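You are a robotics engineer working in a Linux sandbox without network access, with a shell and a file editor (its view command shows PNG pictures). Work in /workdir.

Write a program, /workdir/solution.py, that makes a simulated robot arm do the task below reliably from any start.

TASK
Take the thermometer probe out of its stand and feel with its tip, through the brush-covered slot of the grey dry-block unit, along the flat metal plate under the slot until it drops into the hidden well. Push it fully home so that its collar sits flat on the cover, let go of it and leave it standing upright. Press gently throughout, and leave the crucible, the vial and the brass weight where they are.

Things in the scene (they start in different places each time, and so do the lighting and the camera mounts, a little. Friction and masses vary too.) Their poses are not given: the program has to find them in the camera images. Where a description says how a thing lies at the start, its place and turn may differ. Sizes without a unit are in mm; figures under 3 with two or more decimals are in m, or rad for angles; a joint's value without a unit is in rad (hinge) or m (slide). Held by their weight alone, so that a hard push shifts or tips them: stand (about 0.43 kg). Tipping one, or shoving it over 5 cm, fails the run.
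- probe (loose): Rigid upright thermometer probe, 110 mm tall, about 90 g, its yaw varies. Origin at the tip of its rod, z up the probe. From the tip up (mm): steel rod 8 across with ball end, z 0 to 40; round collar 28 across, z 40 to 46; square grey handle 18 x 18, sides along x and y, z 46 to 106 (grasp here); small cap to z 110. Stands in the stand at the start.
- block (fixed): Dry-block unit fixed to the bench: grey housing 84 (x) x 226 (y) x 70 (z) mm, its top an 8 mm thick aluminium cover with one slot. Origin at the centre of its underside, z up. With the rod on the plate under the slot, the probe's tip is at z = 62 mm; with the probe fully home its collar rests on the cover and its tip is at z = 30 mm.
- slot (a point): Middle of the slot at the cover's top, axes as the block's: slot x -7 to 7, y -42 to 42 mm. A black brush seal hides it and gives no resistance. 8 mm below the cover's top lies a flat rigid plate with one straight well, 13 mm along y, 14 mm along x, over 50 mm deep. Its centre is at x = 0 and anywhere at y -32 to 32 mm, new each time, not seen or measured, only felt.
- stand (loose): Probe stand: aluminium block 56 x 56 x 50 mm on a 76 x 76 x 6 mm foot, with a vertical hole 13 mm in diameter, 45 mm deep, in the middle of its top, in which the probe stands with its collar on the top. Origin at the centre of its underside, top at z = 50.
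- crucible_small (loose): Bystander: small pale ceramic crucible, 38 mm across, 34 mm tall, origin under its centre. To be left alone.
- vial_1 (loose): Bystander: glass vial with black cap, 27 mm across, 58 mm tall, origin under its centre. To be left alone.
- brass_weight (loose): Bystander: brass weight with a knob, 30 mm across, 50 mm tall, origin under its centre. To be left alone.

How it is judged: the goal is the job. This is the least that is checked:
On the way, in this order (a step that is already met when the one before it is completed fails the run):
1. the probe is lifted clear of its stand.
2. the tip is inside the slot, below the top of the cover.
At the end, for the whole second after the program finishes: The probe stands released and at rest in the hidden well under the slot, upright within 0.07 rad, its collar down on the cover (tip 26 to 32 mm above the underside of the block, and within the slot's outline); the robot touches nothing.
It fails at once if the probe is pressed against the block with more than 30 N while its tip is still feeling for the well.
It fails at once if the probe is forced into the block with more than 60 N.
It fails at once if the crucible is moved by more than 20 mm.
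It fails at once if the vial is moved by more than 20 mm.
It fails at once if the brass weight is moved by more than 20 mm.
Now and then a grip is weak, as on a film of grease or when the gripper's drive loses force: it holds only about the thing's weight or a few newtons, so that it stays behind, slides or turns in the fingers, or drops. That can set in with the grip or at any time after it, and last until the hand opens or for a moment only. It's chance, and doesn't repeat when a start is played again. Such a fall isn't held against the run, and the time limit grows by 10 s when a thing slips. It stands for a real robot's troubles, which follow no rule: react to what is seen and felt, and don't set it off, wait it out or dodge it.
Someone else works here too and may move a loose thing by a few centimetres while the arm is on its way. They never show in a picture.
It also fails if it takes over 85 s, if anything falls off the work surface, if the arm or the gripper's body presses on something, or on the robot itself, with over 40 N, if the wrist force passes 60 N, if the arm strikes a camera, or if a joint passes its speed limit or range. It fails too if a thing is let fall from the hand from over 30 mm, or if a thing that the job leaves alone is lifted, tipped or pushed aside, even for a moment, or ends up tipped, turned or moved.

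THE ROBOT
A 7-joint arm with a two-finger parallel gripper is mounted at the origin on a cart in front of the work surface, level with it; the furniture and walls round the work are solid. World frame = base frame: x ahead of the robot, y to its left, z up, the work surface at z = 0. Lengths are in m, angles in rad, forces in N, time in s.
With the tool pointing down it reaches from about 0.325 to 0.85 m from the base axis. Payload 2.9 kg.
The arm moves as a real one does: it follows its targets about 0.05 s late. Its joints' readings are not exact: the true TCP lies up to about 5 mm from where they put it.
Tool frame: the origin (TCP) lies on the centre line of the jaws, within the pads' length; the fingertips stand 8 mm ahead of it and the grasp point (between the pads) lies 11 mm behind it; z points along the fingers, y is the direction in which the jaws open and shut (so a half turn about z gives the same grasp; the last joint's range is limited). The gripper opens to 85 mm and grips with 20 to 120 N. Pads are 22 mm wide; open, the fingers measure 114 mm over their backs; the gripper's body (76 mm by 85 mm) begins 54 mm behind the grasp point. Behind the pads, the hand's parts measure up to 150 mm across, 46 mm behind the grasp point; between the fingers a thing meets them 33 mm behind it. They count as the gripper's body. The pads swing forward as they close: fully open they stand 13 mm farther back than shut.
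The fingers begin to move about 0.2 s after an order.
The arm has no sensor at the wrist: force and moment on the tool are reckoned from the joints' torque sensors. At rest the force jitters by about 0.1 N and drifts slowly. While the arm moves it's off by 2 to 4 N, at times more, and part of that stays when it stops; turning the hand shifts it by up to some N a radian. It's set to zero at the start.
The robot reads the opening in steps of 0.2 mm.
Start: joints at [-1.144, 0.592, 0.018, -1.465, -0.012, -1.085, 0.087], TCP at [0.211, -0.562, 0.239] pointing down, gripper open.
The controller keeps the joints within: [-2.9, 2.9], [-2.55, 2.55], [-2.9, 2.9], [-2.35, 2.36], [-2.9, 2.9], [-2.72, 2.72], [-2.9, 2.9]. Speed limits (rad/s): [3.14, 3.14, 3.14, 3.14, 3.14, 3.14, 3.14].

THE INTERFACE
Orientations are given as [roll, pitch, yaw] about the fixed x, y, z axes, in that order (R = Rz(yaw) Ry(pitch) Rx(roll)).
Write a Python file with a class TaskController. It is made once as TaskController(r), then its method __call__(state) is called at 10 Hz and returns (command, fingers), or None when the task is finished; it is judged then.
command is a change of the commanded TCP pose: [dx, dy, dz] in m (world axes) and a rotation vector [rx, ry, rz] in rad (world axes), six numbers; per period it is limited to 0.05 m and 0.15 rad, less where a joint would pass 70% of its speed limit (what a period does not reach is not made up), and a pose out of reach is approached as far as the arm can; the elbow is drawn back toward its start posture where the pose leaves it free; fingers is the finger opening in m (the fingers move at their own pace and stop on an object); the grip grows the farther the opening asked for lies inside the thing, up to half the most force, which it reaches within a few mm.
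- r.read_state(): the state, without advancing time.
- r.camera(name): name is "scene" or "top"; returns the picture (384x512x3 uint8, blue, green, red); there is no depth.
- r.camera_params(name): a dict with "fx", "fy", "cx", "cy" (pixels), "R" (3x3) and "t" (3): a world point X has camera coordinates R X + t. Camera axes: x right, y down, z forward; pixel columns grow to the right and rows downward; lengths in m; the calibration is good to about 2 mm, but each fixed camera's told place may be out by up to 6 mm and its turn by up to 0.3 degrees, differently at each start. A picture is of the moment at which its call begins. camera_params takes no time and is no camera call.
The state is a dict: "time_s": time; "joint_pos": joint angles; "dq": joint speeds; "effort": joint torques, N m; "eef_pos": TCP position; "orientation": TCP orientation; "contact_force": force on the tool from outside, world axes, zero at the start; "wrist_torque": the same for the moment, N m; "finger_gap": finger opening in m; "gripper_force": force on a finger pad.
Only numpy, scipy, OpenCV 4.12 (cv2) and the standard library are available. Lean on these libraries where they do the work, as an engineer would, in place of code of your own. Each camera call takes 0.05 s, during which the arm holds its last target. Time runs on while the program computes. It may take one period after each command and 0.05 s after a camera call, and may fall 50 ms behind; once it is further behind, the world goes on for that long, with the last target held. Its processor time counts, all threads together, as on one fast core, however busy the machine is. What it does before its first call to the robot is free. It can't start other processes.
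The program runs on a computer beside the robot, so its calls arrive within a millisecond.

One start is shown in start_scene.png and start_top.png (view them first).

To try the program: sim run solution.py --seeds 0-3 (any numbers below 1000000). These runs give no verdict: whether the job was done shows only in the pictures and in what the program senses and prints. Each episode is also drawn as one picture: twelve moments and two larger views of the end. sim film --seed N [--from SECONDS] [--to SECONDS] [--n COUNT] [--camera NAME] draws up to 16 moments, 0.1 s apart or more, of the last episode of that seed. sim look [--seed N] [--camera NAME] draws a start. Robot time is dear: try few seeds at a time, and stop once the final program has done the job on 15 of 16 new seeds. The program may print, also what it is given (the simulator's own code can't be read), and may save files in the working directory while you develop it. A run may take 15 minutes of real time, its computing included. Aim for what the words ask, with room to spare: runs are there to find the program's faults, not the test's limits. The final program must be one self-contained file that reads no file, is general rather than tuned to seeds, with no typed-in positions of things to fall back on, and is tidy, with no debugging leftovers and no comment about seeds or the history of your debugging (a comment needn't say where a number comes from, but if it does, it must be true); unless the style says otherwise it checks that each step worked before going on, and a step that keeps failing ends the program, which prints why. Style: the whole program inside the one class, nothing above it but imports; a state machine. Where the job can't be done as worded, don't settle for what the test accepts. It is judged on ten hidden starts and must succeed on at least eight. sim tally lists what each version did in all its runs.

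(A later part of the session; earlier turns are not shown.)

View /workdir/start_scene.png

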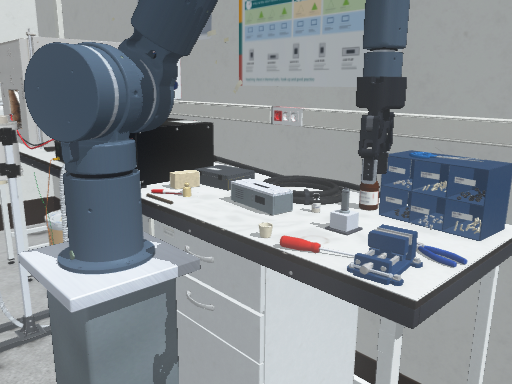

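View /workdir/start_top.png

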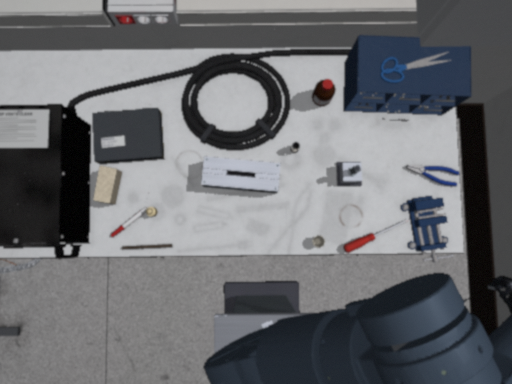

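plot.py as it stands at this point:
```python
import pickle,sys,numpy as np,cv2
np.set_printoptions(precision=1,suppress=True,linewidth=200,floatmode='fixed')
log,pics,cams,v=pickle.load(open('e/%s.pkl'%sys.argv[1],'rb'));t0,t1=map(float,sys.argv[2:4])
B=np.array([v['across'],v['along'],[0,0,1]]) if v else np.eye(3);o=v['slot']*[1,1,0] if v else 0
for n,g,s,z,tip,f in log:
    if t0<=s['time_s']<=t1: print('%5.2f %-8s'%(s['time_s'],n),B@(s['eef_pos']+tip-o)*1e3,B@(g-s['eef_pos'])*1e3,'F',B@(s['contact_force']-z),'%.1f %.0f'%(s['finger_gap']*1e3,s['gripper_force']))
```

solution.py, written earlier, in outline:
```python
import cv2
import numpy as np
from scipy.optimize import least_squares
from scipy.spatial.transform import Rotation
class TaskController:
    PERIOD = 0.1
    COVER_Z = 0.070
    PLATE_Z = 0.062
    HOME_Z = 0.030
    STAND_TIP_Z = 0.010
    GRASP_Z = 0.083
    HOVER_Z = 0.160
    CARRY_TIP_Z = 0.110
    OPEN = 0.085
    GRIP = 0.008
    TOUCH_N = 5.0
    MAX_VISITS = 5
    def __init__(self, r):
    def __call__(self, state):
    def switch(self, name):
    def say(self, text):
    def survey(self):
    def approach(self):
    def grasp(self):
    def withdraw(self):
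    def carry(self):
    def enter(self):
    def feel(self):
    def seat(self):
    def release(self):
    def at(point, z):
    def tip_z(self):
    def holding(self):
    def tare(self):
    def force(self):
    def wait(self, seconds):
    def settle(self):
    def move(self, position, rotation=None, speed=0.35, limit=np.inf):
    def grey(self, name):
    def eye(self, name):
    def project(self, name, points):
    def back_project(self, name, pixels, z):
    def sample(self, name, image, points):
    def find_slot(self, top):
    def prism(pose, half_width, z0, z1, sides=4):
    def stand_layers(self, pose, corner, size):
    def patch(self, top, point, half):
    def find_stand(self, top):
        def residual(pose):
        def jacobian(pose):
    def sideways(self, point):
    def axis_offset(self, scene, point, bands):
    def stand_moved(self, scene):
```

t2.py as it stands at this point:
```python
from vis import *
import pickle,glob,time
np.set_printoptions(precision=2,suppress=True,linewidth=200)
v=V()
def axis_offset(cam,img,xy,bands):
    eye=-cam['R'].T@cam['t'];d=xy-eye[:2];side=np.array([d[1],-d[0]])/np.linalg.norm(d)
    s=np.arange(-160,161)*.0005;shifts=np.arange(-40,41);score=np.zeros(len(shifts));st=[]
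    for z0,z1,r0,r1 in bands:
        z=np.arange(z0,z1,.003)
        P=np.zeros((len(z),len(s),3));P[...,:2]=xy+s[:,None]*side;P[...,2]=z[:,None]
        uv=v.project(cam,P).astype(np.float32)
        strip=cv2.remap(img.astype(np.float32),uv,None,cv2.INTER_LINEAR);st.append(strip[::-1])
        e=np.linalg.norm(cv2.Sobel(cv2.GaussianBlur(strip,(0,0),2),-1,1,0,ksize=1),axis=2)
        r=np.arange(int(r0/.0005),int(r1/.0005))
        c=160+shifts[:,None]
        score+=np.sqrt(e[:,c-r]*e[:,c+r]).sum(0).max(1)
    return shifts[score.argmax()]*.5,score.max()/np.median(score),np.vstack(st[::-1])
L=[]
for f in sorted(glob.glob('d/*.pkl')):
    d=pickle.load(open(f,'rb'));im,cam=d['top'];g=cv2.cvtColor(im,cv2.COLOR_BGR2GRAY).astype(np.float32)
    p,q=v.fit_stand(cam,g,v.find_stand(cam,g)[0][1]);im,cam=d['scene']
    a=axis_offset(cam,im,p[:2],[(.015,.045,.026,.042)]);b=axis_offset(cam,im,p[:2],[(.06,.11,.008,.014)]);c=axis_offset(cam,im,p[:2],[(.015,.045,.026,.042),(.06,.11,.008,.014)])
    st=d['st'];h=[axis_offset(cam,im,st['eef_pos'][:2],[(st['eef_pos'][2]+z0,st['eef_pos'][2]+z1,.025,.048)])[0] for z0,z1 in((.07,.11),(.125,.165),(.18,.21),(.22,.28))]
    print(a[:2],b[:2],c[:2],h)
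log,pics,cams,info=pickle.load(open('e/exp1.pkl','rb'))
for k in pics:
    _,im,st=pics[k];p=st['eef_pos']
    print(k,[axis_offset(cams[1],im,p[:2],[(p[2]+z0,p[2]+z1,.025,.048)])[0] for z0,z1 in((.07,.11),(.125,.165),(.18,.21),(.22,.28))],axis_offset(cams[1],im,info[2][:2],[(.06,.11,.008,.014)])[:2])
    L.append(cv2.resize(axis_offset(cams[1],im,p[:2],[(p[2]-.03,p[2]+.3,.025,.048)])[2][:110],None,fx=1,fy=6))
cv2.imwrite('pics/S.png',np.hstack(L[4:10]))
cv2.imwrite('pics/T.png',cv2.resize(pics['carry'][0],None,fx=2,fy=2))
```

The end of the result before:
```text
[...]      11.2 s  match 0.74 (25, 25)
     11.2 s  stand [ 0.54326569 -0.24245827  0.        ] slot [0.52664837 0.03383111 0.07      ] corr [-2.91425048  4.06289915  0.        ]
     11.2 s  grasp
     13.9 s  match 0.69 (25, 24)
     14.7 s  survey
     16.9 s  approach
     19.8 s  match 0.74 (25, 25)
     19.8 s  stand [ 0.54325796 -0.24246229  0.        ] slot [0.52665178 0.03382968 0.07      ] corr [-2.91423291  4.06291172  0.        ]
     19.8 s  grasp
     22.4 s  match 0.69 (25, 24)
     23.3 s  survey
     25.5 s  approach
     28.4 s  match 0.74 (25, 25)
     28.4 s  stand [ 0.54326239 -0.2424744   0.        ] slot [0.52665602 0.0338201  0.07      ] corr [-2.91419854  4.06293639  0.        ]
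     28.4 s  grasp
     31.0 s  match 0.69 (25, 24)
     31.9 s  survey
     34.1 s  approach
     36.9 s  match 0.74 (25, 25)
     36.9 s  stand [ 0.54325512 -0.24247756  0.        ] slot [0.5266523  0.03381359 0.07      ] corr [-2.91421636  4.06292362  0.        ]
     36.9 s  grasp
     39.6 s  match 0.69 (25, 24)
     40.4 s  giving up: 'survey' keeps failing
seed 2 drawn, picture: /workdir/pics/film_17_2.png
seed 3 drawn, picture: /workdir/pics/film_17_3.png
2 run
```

```bash
cd /workdir; python3 plot.py 2580389059 5 22; python3 - <<'E'
import pickle,cv2,numpy as np
log,pics,cams,v=pickle.load(open('e/2580394177.pkl','rb'))
cv2.imwrite('pics/S.png',np.hstack([cv2.resize(p[3][150:260,270:380],None,fx=5,fy=5,interpolation=cv2.INTER_NEAREST) for p in pics[1:4]]))
E
```

View /workdir/pics/film_17_2.png

View /workdir/pics/S.png

```text
 5.02 grasp    [ 112.1 -292.9   82.7] [3.4 1.0 0.3] F [ 0.1  2.0 -0.8] 84.9 0
 5.12 grasp    [ 111.4 -293.0   82.2] [4.1 1.0 0.8] F [-0.1  0.4 -0.9] 84.9 0
 5.22 grasp    [ 112.1 -292.9   82.2] [3.4 1.0 0.8] F [-1.2 -1.1  0.2] 84.9 0
 5.32 grasp    [ 113.8 -292.8   82.9] [1.7 0.8 0.1] F [-1.2  0.6 -0.5] 84.9 0
 5.42 grasp    [ 114.4 -292.7   83.1] [ 1.1  0.8 -0.1] F [-2.7  0.7  0.9] 84.9 0
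 5.57 grasp    [ 114.8 -292.7   83.2] [ 0.7  0.7 -0.2] F [-2.7  0.4  0.4] 84.9 0
 5.67 grasp    [ 115.0 -292.6   83.3] [ 0.4  0.7 -0.3] F [-2.0  0.4  0.3] 84.9 0
 5.77 grasp    [ 115.2 -292.7   83.3] [ 0.2  0.7 -0.3] F [-1.5 -0.4  0.9] 72.9 0
 5.87 grasp    [ 115.3 -292.6   83.3] [ 0.1  0.7 -0.3] F [-1.7 -0.5  1.2] 58.6 0
 5.97 grasp    [ 115.5 -292.6   83.3] [-0.0  0.6 -0.3] F [-2.1  0.3  1.2] 43.6 0
 6.07 grasp    [ 115.6 -292.6   83.4] [-0.1  0.6 -0.4] F [-2.1  0.4  0.7] 34.1 0
 6.17 grasp    [ 115.7 -292.6   83.4] [-0.2  0.6 -0.4] F [-1.7  0.6  0.8] 34.1 0
 6.27 grasp    [ 115.2 -292.6   83.4] [ 0.2  0.7 -0.4] F [-0.3 -0.8 -1.0] 30.1 0
 6.37 grasp    [ 114.6 -292.7   83.3] [ 0.9  0.8 -0.3] F [ 1.2 -1.2 -1.3] 25.5 0
 6.47 grasp    [ 114.7 -292.7   83.4] [ 0.7  0.7 -0.4] F [-0.1 -1.0 -1.3] 21.2 0
 6.57 grasp    [ 114.9 -292.7   83.5] [ 0.5  0.7 -0.5] F [-0.7 -0.7  2.8] 17.8 48
 6.67 grasp    [ 115.0 -292.7   83.5] [ 0.4  0.7 -0.5] F [-1.4 -0.1  0.9] 17.6 59
 6.77 grasp    [ 114.6 -292.7   83.5] [ 0.8  0.8 -0.5] F [1.0 0.5 1.5] 17.6 59
 6.87 grasp    [ 114.4 -292.8   83.5] [ 1.0  0.8 -0.5] F [0.5 0.3 2.4] 17.6 59
 6.97 grasp    [ 114.4 -292.8   83.5] [ 1.1  0.8 -0.5] F [0.3 0.4 2.8] 17.6 59
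 7.07 withdraw [ 119.5 -295.7   10.0] [ 1.0  0.9 -0.5] F [0.0 0.3 3.4] 17.6 59
 7.17 withdraw [ 119.3 -295.6   10.0] [1.3 0.8 1.8] F [-0.0 -0.4  0.0] 17.6 58
 7.27 withdraw [ 117.0 -295.7   10.5] [3.6 0.9 7.8] F [-1.0  0.2 -1.7] 17.6 58
 7.37 withdraw [ 114.9 -295.8   15.2] [ 5.7  1.0 12.6] F [-0.5  2.0 -4.2] 17.6 58
 7.47 withdraw [ 116.4 -296.0   29.0] [ 4.1  1.2 10.7] F [-1.4  0.8 -3.3] 17.6 58
 7.57 withdraw [ 118.8 -295.9   45.8] [1.7 1.1 7.1] F [-2.6  1.3 -2.7] 17.6 58
 7.67 withdraw [ 119.7 -295.8   61.4] [0.9 0.9 5.1] F [-0.4  1.1 -2.7] 17.6 58
 7.77 withdraw [ 119.7 -295.7   75.3] [0.9 0.9 4.5] F [-2.6  0.6 -2.4] 17.6 58
 7.87 withdraw [ 119.7 -295.7   87.7] [0.9 0.9 3.9] F [ 0.3 -0.5 -2.4] 17.6 58
 7.97 withdraw [ 119.7 -295.7   98.4] [0.8 0.9 2.9] F [ 0.9  0.2 -2.8] 17.6 58
 8.07 withdraw [ 119.8 -295.8  106.4] [0.7 0.9 1.3] F [-2.0  1.3 -0.3] 17.6 58
 8.17 carry    [ 119.9 -295.7  110.6] [ 0.6  0.8 -0.6] F [-0.6 -0.7 -2.6] 17.6 58
 8.27 carry    [ 119.3 -294.9  110.9] [-0.3  3.5 -0.9] F [-2.4 -2.4 -3.1] 17.6 58
 8.37 carry    [ 118.6 -289.1  111.5] [-3.9  7.2 -1.5] F [ 0.0 -1.5 -1.4] 17.6 59
 8.47 carry    [ 110.5 -276.2  111.5] [-2.5  9.1 -1.5] F [-1.7 -2.2 -1.9] 17.6 59
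 8.57 carry    [ 101.9 -258.2  111.2] [-2.4 10.2 -1.2] F [-0.4 -1.8 -2.0] 17.6 59
 8.67 carry    [  92.6 -237.1  111.8] [-3.3 11.4 -1.8] F [-0.0 -0.6 -1.2] 17.6 59
 8.77 carry    [  82.0 -213.2  112.1] [-3.9 12.3 -2.1] F [-0.9 -1.3 -2.0] 17.6 59
 8.87 carry    [  70.4 -187.4  112.2] [-4.1 12.6 -2.2] F [-0.5  0.3 -0.9] 17.6 59
 8.97 carry    [  58.3 -160.7  112.4] [-4.0 12.6 -2.4] F [ 0.0 -0.6 -1.5] 17.6 59
 9.07 carry    [  46.2 -134.0  112.5] [-3.7 12.0 -2.5] F [-1.9  0.6 -2.6] 17.6 59
 9.17 carry    [  34.5 -108.2  112.5] [-3.2 11.0 -2.5] F [ 0.0 -1.7 -1.9] 17.6 59
 9.27 carry    [ 23.6 -84.4 112.5] [-2.5  9.6 -2.5] F [-0.2  0.4 -1.3] 17.6 59
 9.37 carry    [ 13.6 -63.8 112.5] [-1.1  8.1 -2.5] F [-2.5 -0.0 -2.4] 17.6 59
 9.47 carry    [  5.0 -47.6 112.5] [ 0.9  6.6 -2.5] F [-1.0  1.0 -3.2] 17.6 59
 9.57 carry    [ -1.5 -36.1 112.5] [ 3.0  4.7 -2.5] F [-2.5 -0.2 -1.5] 17.6 59
 9.67 enter    [ -4.1 -30.0 112.9] [ 4.1  2.0 -2.9] F [-1.4  0.9 -2.2] 17.6 59
 9.77 enter    [ -2.6 -28.4 113.9] [ 2.6  0.4 -5.1] F [-1.5 -0.0 -1.0] 17.6 59
 9.87 enter    [ -1.4 -28.5 111.0] [ 1.4  0.5 -5.3] F [-0.9 -0.1 -2.0] 17.6 59
 9.97 enter    [  0.3 -28.0 106.2] [-0.3  0.0 -5.1] F [-0.5 -1.3 -0.6] 17.6 59
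10.07 enter    [  2.0 -26.9 100.9] [-2.0 -1.1 -5.1] F [-0.5  0.5 -2.2] 17.6 59
10.17 enter    [  2.5 -27.0  94.9] [-2.5 -1.0 -4.7] F [-0.2  0.1 -1.4] 17.6 59
10.27 enter    [  0.8 -28.7  88.1] [-0.8  0.7 -3.3] F [-0.3  1.2 -2.9] 17.6 59
10.37 enter    [ -0.1 -28.8  82.7] [ 0.1  0.8 -2.4] F [-0.9 -1.6 -1.8] 17.6 59
10.47 enter    [ -0.7 -28.6  78.6] [ 0.7  0.6 -1.4] F [-2.0 -0.5 -2.8] 17.6 59
10.57 enter    [ -1.0 -28.7  76.4] [ 1.0  0.7 -0.4] F [-1.0 -0.9 -1.6] 17.6 59
10.67 enter    [ -0.9 -28.7  76.1] [ 0.9  0.7 -0.1] F [-0.3  0.7 -1.0] 17.6 59
10.77 enter    [ -1.0 -28.8  76.2] [ 1.0  0.8 -0.2] F [1.1 0.9 0.5] 17.6 59
10.87 enter    [ -1.1 -28.8  76.3] [ 1.1  0.8 -1.0] F [0.6 0.3 0.1] 17.6 59
10.97 enter    [ -1.1 -28.8  76.2] [ 1.1  0.8 -1.6] F [ 0.9 -0.1  0.6] 17.6 59
11.07 enter    [ -0.6 -28.5  75.0] [ 0.6  0.5 -1.1] F [0.6 0.3 0.0] 17.6 59
11.17 enter    [ -0.8 -28.6  74.0] [ 0.8  0.6 -0.8] F [0.2 1.4 0.7] 17.6 59
11.27 enter    [ -0.7 -28.5  73.2] [ 0.7  0.5 -0.7] F [-0.2  1.1  1.5] 17.6 59
11.37 enter    [ -0.6 -28.4  72.7] [ 0.6  0.4 -0.9] F [-0.8  0.0  1.2] 17.6 59
11.47 enter    [ -1.2 -28.9  71.7] [ 1.2  0.9 -0.6] F [-0.4 -0.8  0.7] 17.6 59
11.57 enter    [ -1.4 -29.1  70.9] [ 1.4  1.1 -0.5] F [-0.5  0.2 -0.7] 17.6 59
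11.67 enter    [ -1.2 -28.9  70.3] [ 1.2  0.9 -0.6] F [ 0.8 -0.1 -0.7] 17.6 59
11.77 enter    [ -1.1 -28.8  69.7] [ 1.1  0.8 -0.7] F [1.4 0.3 1.1] 17.6 59
11.87 enter    [ -1.0 -28.7  69.0] [ 1.0  0.7 -0.7] F [0.9 0.8 1.2] 17.6 59
11.97 enter    [ -0.8 -28.7  68.4] [ 0.8  0.7 -0.8] F [1.0 0.6 1.4] 17.6 59
12.07 enter    [ -0.7 -28.6  67.8] [ 0.7  0.6 -0.9] F [1.8 0.3 0.4] 17.6 59
12.17 enter    [ -0.7 -28.6  67.0] [ 0.7  0.6 -0.8] F [1.0 0.9 0.0] 17.6 59
12.27 enter    [ -1.5 -29.1  65.9] [ 1.5  1.1 -0.4] F [ 0.4  0.2 -0.4] 17.6 59
12.37 enter    [ -1.3 -29.0  65.4] [ 1.3  1.0 -0.6] F [1.1 1.2 1.1] 17.6 59
12.47 enter    [ -1.2 -28.9  64.7] [ 1.2  0.9 -0.6] F [0.4 0.2 0.6] 17.6 59
12.57 enter    [ -1.0 -28.8  64.1] [ 1.0  0.8 -0.7] F [ 0.3 -0.1  0.1] 17.6 59
12.67 enter    [ -0.9 -28.7  63.5] [ 0.9  0.7 -0.8] F [-0.1 -0.9  0.9] 17.6 59
12.77 enter    [ -0.7 -28.6  62.8] [ 0.7  0.6 -0.8] F [-0.2 -0.1  0.6] 17.6 59
12.87 enter    [ -0.7 -28.5  62.2] [ 0.7  0.5 -0.9] F [-0.5 -0.4  1.4] 17.6 59
12.97 enter    [ -1.0 -28.9  61.5] [ 1.0  0.9 -0.9] F [-0.4  0.1  6.6] 17.6 59
13.07 enter    [ -1.0 -29.0  61.4] [ 1.0  1.0 -0.8] F [-0.6  0.6  9.1] 17.6 59
13.17 enter    [ -1.0 -29.0  61.4] [ 1.0  1.0 -0.8] F [-0.7 -0.0  8.9] 17.6 59
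13.27 enter    [ -1.0 -29.0  61.4] [ 1.0  1.0 -0.8] F [-0.8  0.1  8.5] 17.6 59
13.37 enter    [ -1.0 -29.0  61.4] [ 1.0  1.0 -0.8] F [-0.5  0.1  8.2] 17.6 59
13.47 feel     [ -1.1 -29.0  61.4] [ 1.1  1.0 -0.8] F [-0.6 -0.1  7.7] 17.6 59
13.57 feel     [ -1.2 -28.9  61.4] [ 1.2  1.9 -0.7] F [-0.2 -0.5  6.9] 17.6 59
13.67 feel     [ -1.5 -28.6  61.5] [ 1.5  2.6 -0.6] F [ 2.5 -0.0  6.1] 17.6 59
13.77 feel     [ -1.6 -28.3  61.2] [ 1.6  3.3 -0.4] F [ 2.3 -1.4 13.4] 17.6 60
13.87 feel     [ -1.8 -28.1  61.2] [1.8 4.1 0.4] F [ 3.1 -2.8 15.5] 17.6 60
13.97 feel     [ -2.1 -27.6  61.2] [2.1 4.6 1.4] F [ 2.3 -2.4 14.4] 17.6 60
14.07 feel     [ -2.4 -26.8  61.2] [2.4 4.8 2.2] F [ 1.3 -3.0 12.1] 17.6 60
14.17 feel     [ -2.4 -25.3  61.3] [2.4 4.3 2.7] F [ 2.4 -2.1  8.8] 17.6 59
14.27 feel     [ -2.2 -23.7  61.5] [2.2 3.7 2.8] F [-0.0 -0.8  2.6] 17.6 59
14.37 feel     [ -2.6 -22.6  62.1] [2.6 3.6 1.8] F [ 0.1 -1.0 -0.1] 17.6 59
14.47 feel     [ -1.4 -20.7  63.3] [1.4 2.7 0.0] F [ 1.0  0.5 -0.9] 17.6 59
14.57 feel     [ -1.1 -19.5  62.7] [ 1.1  2.5 -0.0] F [-0.7  1.1  0.6] 17.6 59
14.67 feel     [ -1.0 -18.6  62.2] [ 1.0  2.6 -0.0] F [ 0.5  0.6 -0.2] 17.6 59
14.77 feel     [ -0.8 -17.6  62.0] [ 0.8  2.6 -0.4] F [-0.6  1.2 -1.3] 17.6 59
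14.87 feel     [ -0.6 -16.6  61.7] [ 0.6  2.6 -0.7] F [-0.6 -0.8  2.0] 17.6 59
14.97 feel     [ -0.4 -15.8  61.6] [ 0.4  2.8 -1.0] F [-0.2  0.3  4.7] 17.6 59
15.07 feel     [ -0.3 -14.5  61.4] [ 0.3  2.5 -1.0] F [-1.7  0.7  7.0] 17.6 59
15.17 feel     [ -0.5 -12.8  61.4] [ 0.5  1.8 -0.8] F [-1.7 -2.5  7.1] 17.6 59
15.27 feel     [ -0.6 -11.7  61.5] [ 0.6  1.7 -0.8] F [ 0.4 -2.2  5.3] 17.6 59
15.37 feel     [ -0.7 -10.6  61.5] [ 0.7  1.6 -0.9] F [ 0.8 -0.4  6.4] 17.6 59
15.47 feel     [-0.8 -9.5 61.4] [ 0.8  1.5 -0.8] F [ 0.2 -1.5 10.4] 17.6 59
15.57 feel     [-0.9 -8.5 61.5] [ 0.9  1.5 -0.4] F [-1.1 -0.9  7.7] 17.6 59
15.67 feel     [-1.2 -7.1 61.6] [ 1.2  1.1 -0.3] F [ 0.2 -0.3  3.8] 17.6 59
15.77 feel     [-1.4 -5.9 61.5] [ 1.4  0.9 -0.5] F [-0.3 -0.2  4.7] 17.6 59
15.87 feel     [-1.4 -5.0 61.4] [ 1.4  1.0 -0.5] F [-1.3  0.1  7.5] 17.6 59
15.97 feel     [-1.3 -3.9 61.3] [ 1.3  0.9 -0.2] F [0.2 0.5 4.7] 17.6 59
16.07 feel     [-1.5 -2.3 61.1] [ 1.5  0.3 -0.1] F [-1.2  0.3  2.3] 17.6 59
16.17 feel     [-1.3 -1.6 60.7] [ 1.3  0.6 -0.2] F [0.2 0.4 1.2] 17.6 59
16.27 feel     [-1.3 -1.1 60.4] [ 1.3  1.1 -0.3] F [ 1.9 -0.1 -0.1] 17.6 59
16.37 feel     [-1.7 -0.4 59.9] [ 1.7  1.4 -0.4] F [ 0.5  0.8 -0.5] 17.6 59
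16.47 feel     [-1.7  0.2 59.3] [ 1.7  1.8 -0.4] F [1.2 0.5 0.0] 17.6 59
16.57 feel     [-1.8  1.1 58.7] [ 1.8  1.9 -0.5] F [-0.5  1.0  0.7] 17.6 59
16.67 feel     [-1.8  2.1 58.2] [ 1.8  1.9 -0.5] F [ 0.4  0.0 -0.6] 17.6 59
16.77 feel     [-1.8  3.2 57.8] [ 1.8  1.8 -0.6] F [-0.2 -1.7 -0.2] 17.6 59
16.87 seat     [-1.9  4.1 57.2] [ 1.9  1.9 -0.6] F [-0.5 -1.2 -0.3] 17.6 59
16.97 seat     [-2.2  4.7 56.5] [ 2.2  1.3 -0.9] F [ 0.6 -0.5 -0.1] 17.6 59
17.07 seat     [-2.4  4.2 55.6] [ 2.4  1.8 -1.1] F [ 0.4 -0.1 -1.0] 17.6 59
17.17 seat     [-1.8  4.9 54.8] [ 1.8  1.1 -1.2] F [-1.2 -0.0 -0.9] 17.6 59
17.27 seat     [-0.7  5.5 54.0] [ 0.7  0.5 -1.4] F [ 0.0  0.1 -0.5] 17.6 59
17.37 seat     [-0.3  5.6 53.2] [ 0.3  0.4 -1.6] F [-1.0 -0.5  0.5] 17.6 59
17.47 seat     [ 0.1  5.8 52.3] [-0.1  0.2 -1.8] F [ 0.2 -1.5 -1.5] 17.6 59
17.57 seat     [ 0.5  5.9 51.5] [-0.5  0.1 -1.9] F [-0.6 -2.9  0.1] 17.6 59
17.67 seat     [ 0.9  5.9 50.6] [-0.9  0.1 -2.1] F [-0.4 -3.8  0.8] 17.6 59
17.77 seat     [ 0.4  5.9 49.3] [-0.4  0.0 -1.7] F [-0.9 -3.2  1.4] 17.6 59
17.87 seat     [-0.7  5.9 47.7] [ 0.7  0.0 -1.1] F [-0.5 -3.6  0.7] 17.6 59
17.97 seat     [-0.8  5.8 46.6] [ 0.8  0.0 -1.0] F [ 0.7 -2.4  1.7] 17.6 59
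18.07 seat     [-0.8  5.8 45.6] [ 0.9  0.1 -1.0] F [ 0.7 -2.3  2.6] 17.6 59
18.17 seat     [-0.9  5.8 44.5] [ 1.0  0.1 -1.0] F [ 1.1 -0.8  2.2] 17.6 59
18.27 seat     [-1.0  5.7 43.5] [ 1.0  0.1 -0.9] F [0.6 0.0 2.6] 17.6 59
18.37 seat     [-1.0  5.7 42.5] [ 1.1  0.1 -0.9] F [-1.7 -0.0  1.9] 17.6 59
18.47 seat     [-1.0  5.7 41.4] [ 1.1  0.2 -0.9] F [-1.4 -0.9  1.4] 17.6 59
18.57 seat     [-1.1  5.7 40.5] [ 1.1  0.2 -0.9] F [-0.6  0.0  0.2] 17.6 59
18.67 seat     [-1.1  5.6 39.4] [ 1.1  0.2 -0.9] F [ 1.3 -1.8  0.8] 17.6 59
18.77 seat     [-1.1  5.6 38.4] [ 1.1  0.2 -0.9] F [-0.8  0.4  0.1] 17.6 59
18.87 seat     [-1.1  5.6 37.5] [ 1.1  0.3 -0.9] F [0.2 0.5 1.3] 17.6 59
18.97 seat     [-1.1  5.6 36.5] [ 1.1  0.3 -0.9] F [-1.1  1.1  0.6] 17.6 59
19.07 seat     [-1.1  5.6 35.5] [ 1.1  0.3 -0.9] F [-0.7 -0.6  0.1] 17.6 59
19.17 seat     [-1.1  5.6 34.5] [ 1.1  0.3 -0.9] F [-1.3  1.0 -0.2] 17.6 59
19.27 seat     [-1.2  5.6 33.5] [ 1.3  0.3 -0.9] F [-0.0 -0.4  1.3] 17.6 59
19.37 seat     [-1.5  5.6 32.3] [ 1.6  0.3 -0.8] F [ 0.7 -1.1  0.5] 17.6 59
19.47 seat     [-1.4  5.5 31.4] [ 1.5  0.3 -0.8] F [ 1.2  0.4 -0.1] 17.6 59
19.57 seat     [-0.9  5.4 30.4] [ 1.0  0.4 -0.9] F [-1.8  1.1  0.1] 17.6 59
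19.67 seat     [-0.4  5.4 29.9] [ 0.4  0.5 -1.4] F [-1.6  0.5  6.6] 17.6 59
19.77 seat     [-0.1  5.4 29.8] [ 0.1  0.5 -2.3] F [-3.2 -0.1 19.1] 17.6 60
19.87 seat     [ 0.1  5.4 29.8] [-0.0  0.4 -2.3] F [-4.6 -0.4 23.6] 17.6 61
19.97 seat     [ 0.1  5.4 29.8] [-0.0  0.5 -2.3] F [-4.3 -0.0 23.3] 17.6 61
20.07 seat     [ 0.1  5.4 29.8] [-0.0  0.5 -2.3] F [-4.3 -0.3 23.2] 17.6 61
20.17 seat     [ 0.1  5.4 29.8] [-0.0  0.5 -2.3] F [-4.5 -0.4 23.2] 17.6 61
20.27 release  [ 0.1  5.4 29.8] [-0.0  0.5 -2.3] F [-4.5 -0.3 23.0] 17.6 61
20.37 release  [ 0.1  5.4 29.8] [-0.1  0.5 -2.3] F [-4.5 -0.4 23.0] 17.6 61
20.47 release  [ 0.1  5.3 29.8] [-0.1  0.5 -2.3] F [-4.4 -0.3 23.0] 17.6 61
20.57 release  [-1.3  5.2 28.0] [ 1.3  0.6 -0.4] F [-1.0  1.0 -0.3] 30.9 0
20.67 release  [-0.6  5.6 28.2] [ 0.6  0.2 -0.6] F [0.3 0.9 1.6] 45.7 0
20.77 release  [-0.9  5.5 27.8] [ 0.9  0.4 -0.2] F [0.1 0.7 1.5] 59.4 0
20.87 release  [-1.1  5.2 27.5] [1.2 0.6 0.0] F [0.3 0.0 0.3] 60.0 0
20.97 release  [-1.0  5.3 27.7] [ 1.1  0.5 -0.1] F [-0.1  1.1  0.9] 60.0 0
21.07 release  [-1.1  5.3 27.6] [1.1 0.6 3.1] F [-0.5  2.6  0.6] 60.0 0
21.17 release  [-1.8  4.9 28.0] [ 1.8  1.0 11.0] F [-0.8  1.4  0.1] 60.0 0
21.27 release  [-6.9  1.2 35.5] [ 6.9  4.6 15.4] F [-0.2  0.8 -0.2] 60.0 0
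21.37 release  [-5.2  3.2 52.6] [ 5.2  2.6 12.5] F [ 0.2  1.0 -1.2] 60.0 0
21.47 release  [-2.5  5.9 71.9] [ 2.6 -0.1  8.2] F [-0.2  0.4  1.6] 60.0 0
21.57 release  [-2.7  6.4 87.5] [ 2.7 -0.6  6.8] F [-0.0 -0.0 -0.3] 60.0 0
21.67 release  [ -2.7   6.2 100.9] [ 2.7 -0.4  5.3] F [-0.2  1.6  1.6] 60.0 0
21.77 release  [ -1.6   5.9 111.8] [ 1.6 -0.1  2.7] F [0.3 0.5 0.4] 60.0 0
21.87 done     [ -1.0   6.0 117.8] [ 1.1 -0.1 -0.2] F [ 1.0 -0.9  0.5] 60.0 0
```

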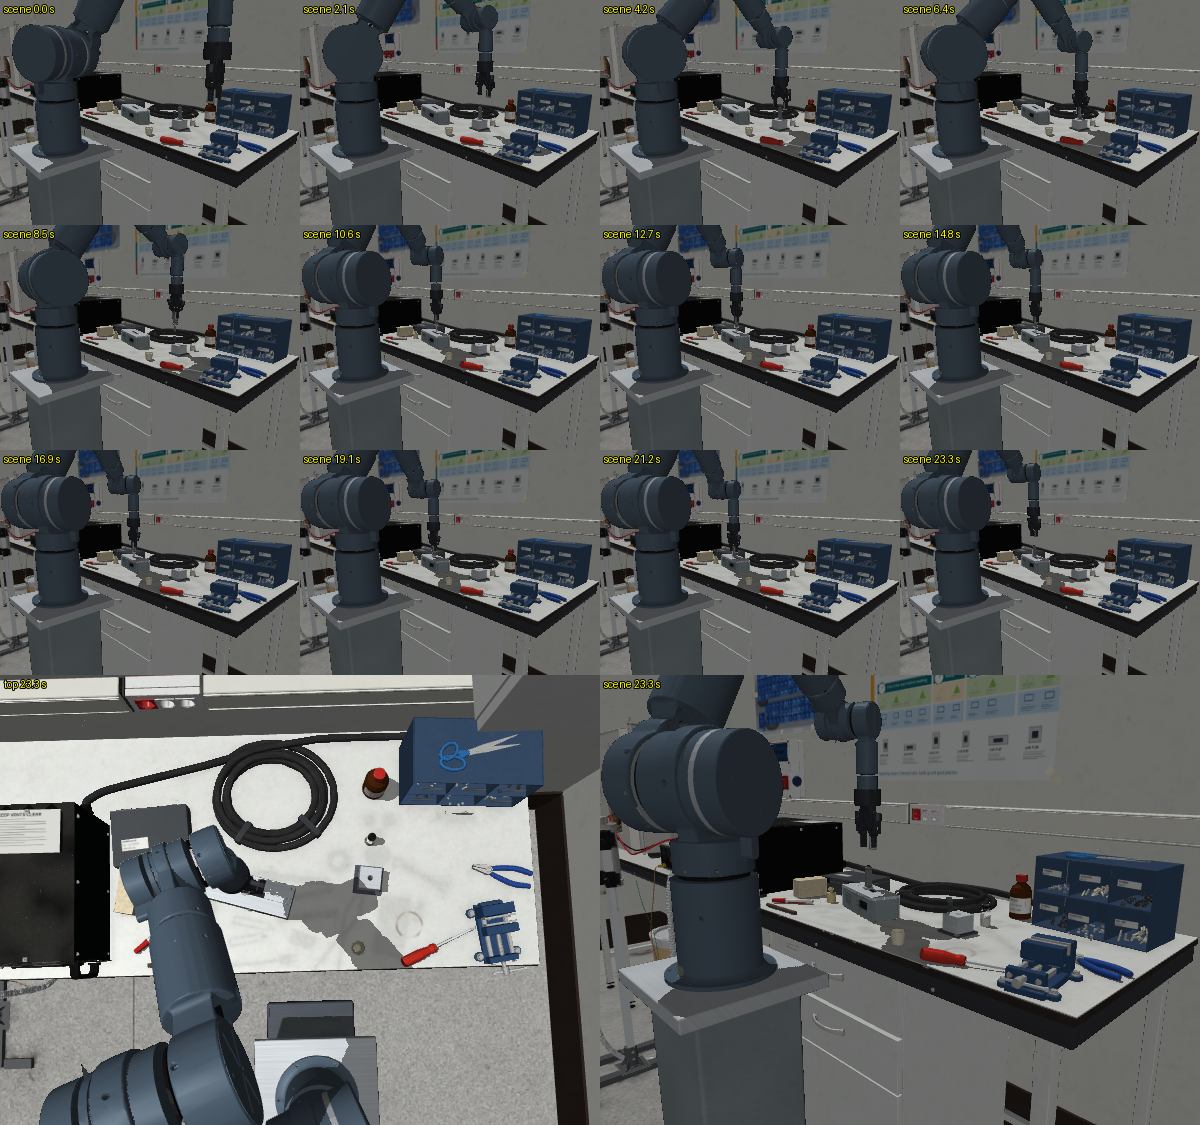

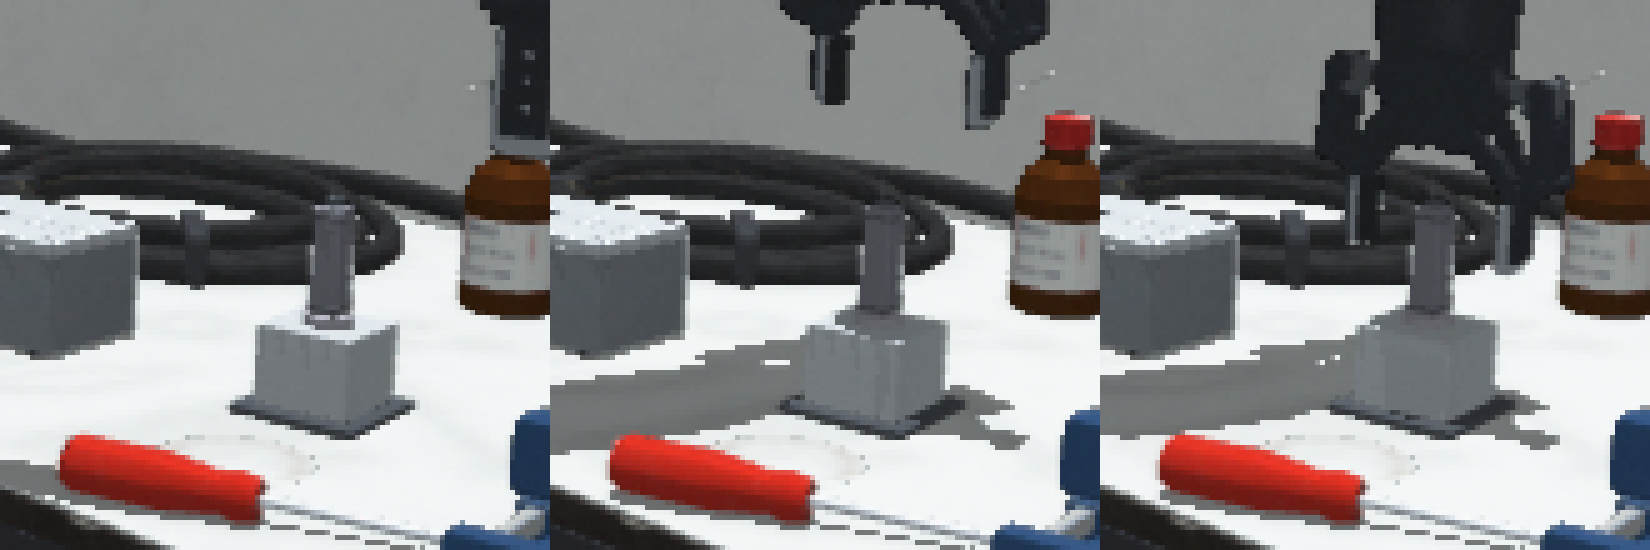

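```bash
cd /workdir; cat > t3.py <<'E'
import pickle,cv2,numpy as np,sys
from solution import TaskController as T
from scipy import ndimage
def shift(c,ref,scene,stand):
    def edges(image):
        g=np.log(cv2.GaussianBlur(cv2.cvtColor(image,cv2.COLOR_BGR2GRAY).astype(np.float32),(0,0),.7)+10)
        return np.tanh(np.dstack([cv2.Sobel(g,-1,1,0),cv2.Sobel(g,-1,0,1)]))
    outline=c.project('scene',c.prism(stand,.05,0,.012,8))
    u,v,w,h=cv2.boundingRect(outline.astype(np.float32));m=25
    match=cv2.matchTemplate(edges(scene)[v-m:v+h+m,u-m:u+w+m],edges(ref)[v:v+h,u:u+w],cv2.TM_CCORR_NORMED)
    match=cv2.resize(match,None,fx=5,fy=5,interpolation=cv2.INTER_CUBIC)
    _,s,_,wh=cv2.minMaxLoc(match)
    return round(s,2),(np.array(wh)-2)/5-m
c=T.__new__(T)
for f in('2580394177','2580389059'):
    log,pics,c.cams,v=pickle.load(open('e/%s.pkl'%f,'rb'))
    print([shift(c,pics[1][3],p[3],v['stand']) for p in pics[2:4]])
log,pics,cams,info=pickle.load(open('e/exp1.pkl','rb'));c.cams=dict(zip(('top','scene'),cams))
for k in pics: print(k,shift(c,pics['start'][1],pics[k][1],np.r_[info[2][:2],0]))
E
python3 t3.py
```

```text
[(0.79, array([-0.4, -0.2])), (0.79, array([-0.2, -0.2]))]
[(0.98, array([-0.2,  0. ])), (0.97, array([-0.2,  0. ]))]
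start (1.0, array([0., 0.]))
o0 (0.9, array([-0.2, -0.2]))
c0 (0.9, array([-0.2, -0.2]))
o1 (0.88, array([0.2, 0. ]))
c1 (0.87, array([0.2, 0. ]))
above (0.91, array([0., 0.]))
down (0.87, array([-0.2,  0. ]))
grip (0.88, array([-1.2, -0.2]))
lift (0.93, array([-1.6, -0.2]))
carry (1.0, array([-1.6, -0.2]))
low (1.0, array([-1.6, -0.2]))
touch (1.0, array([-1.6, -0.2]))
```

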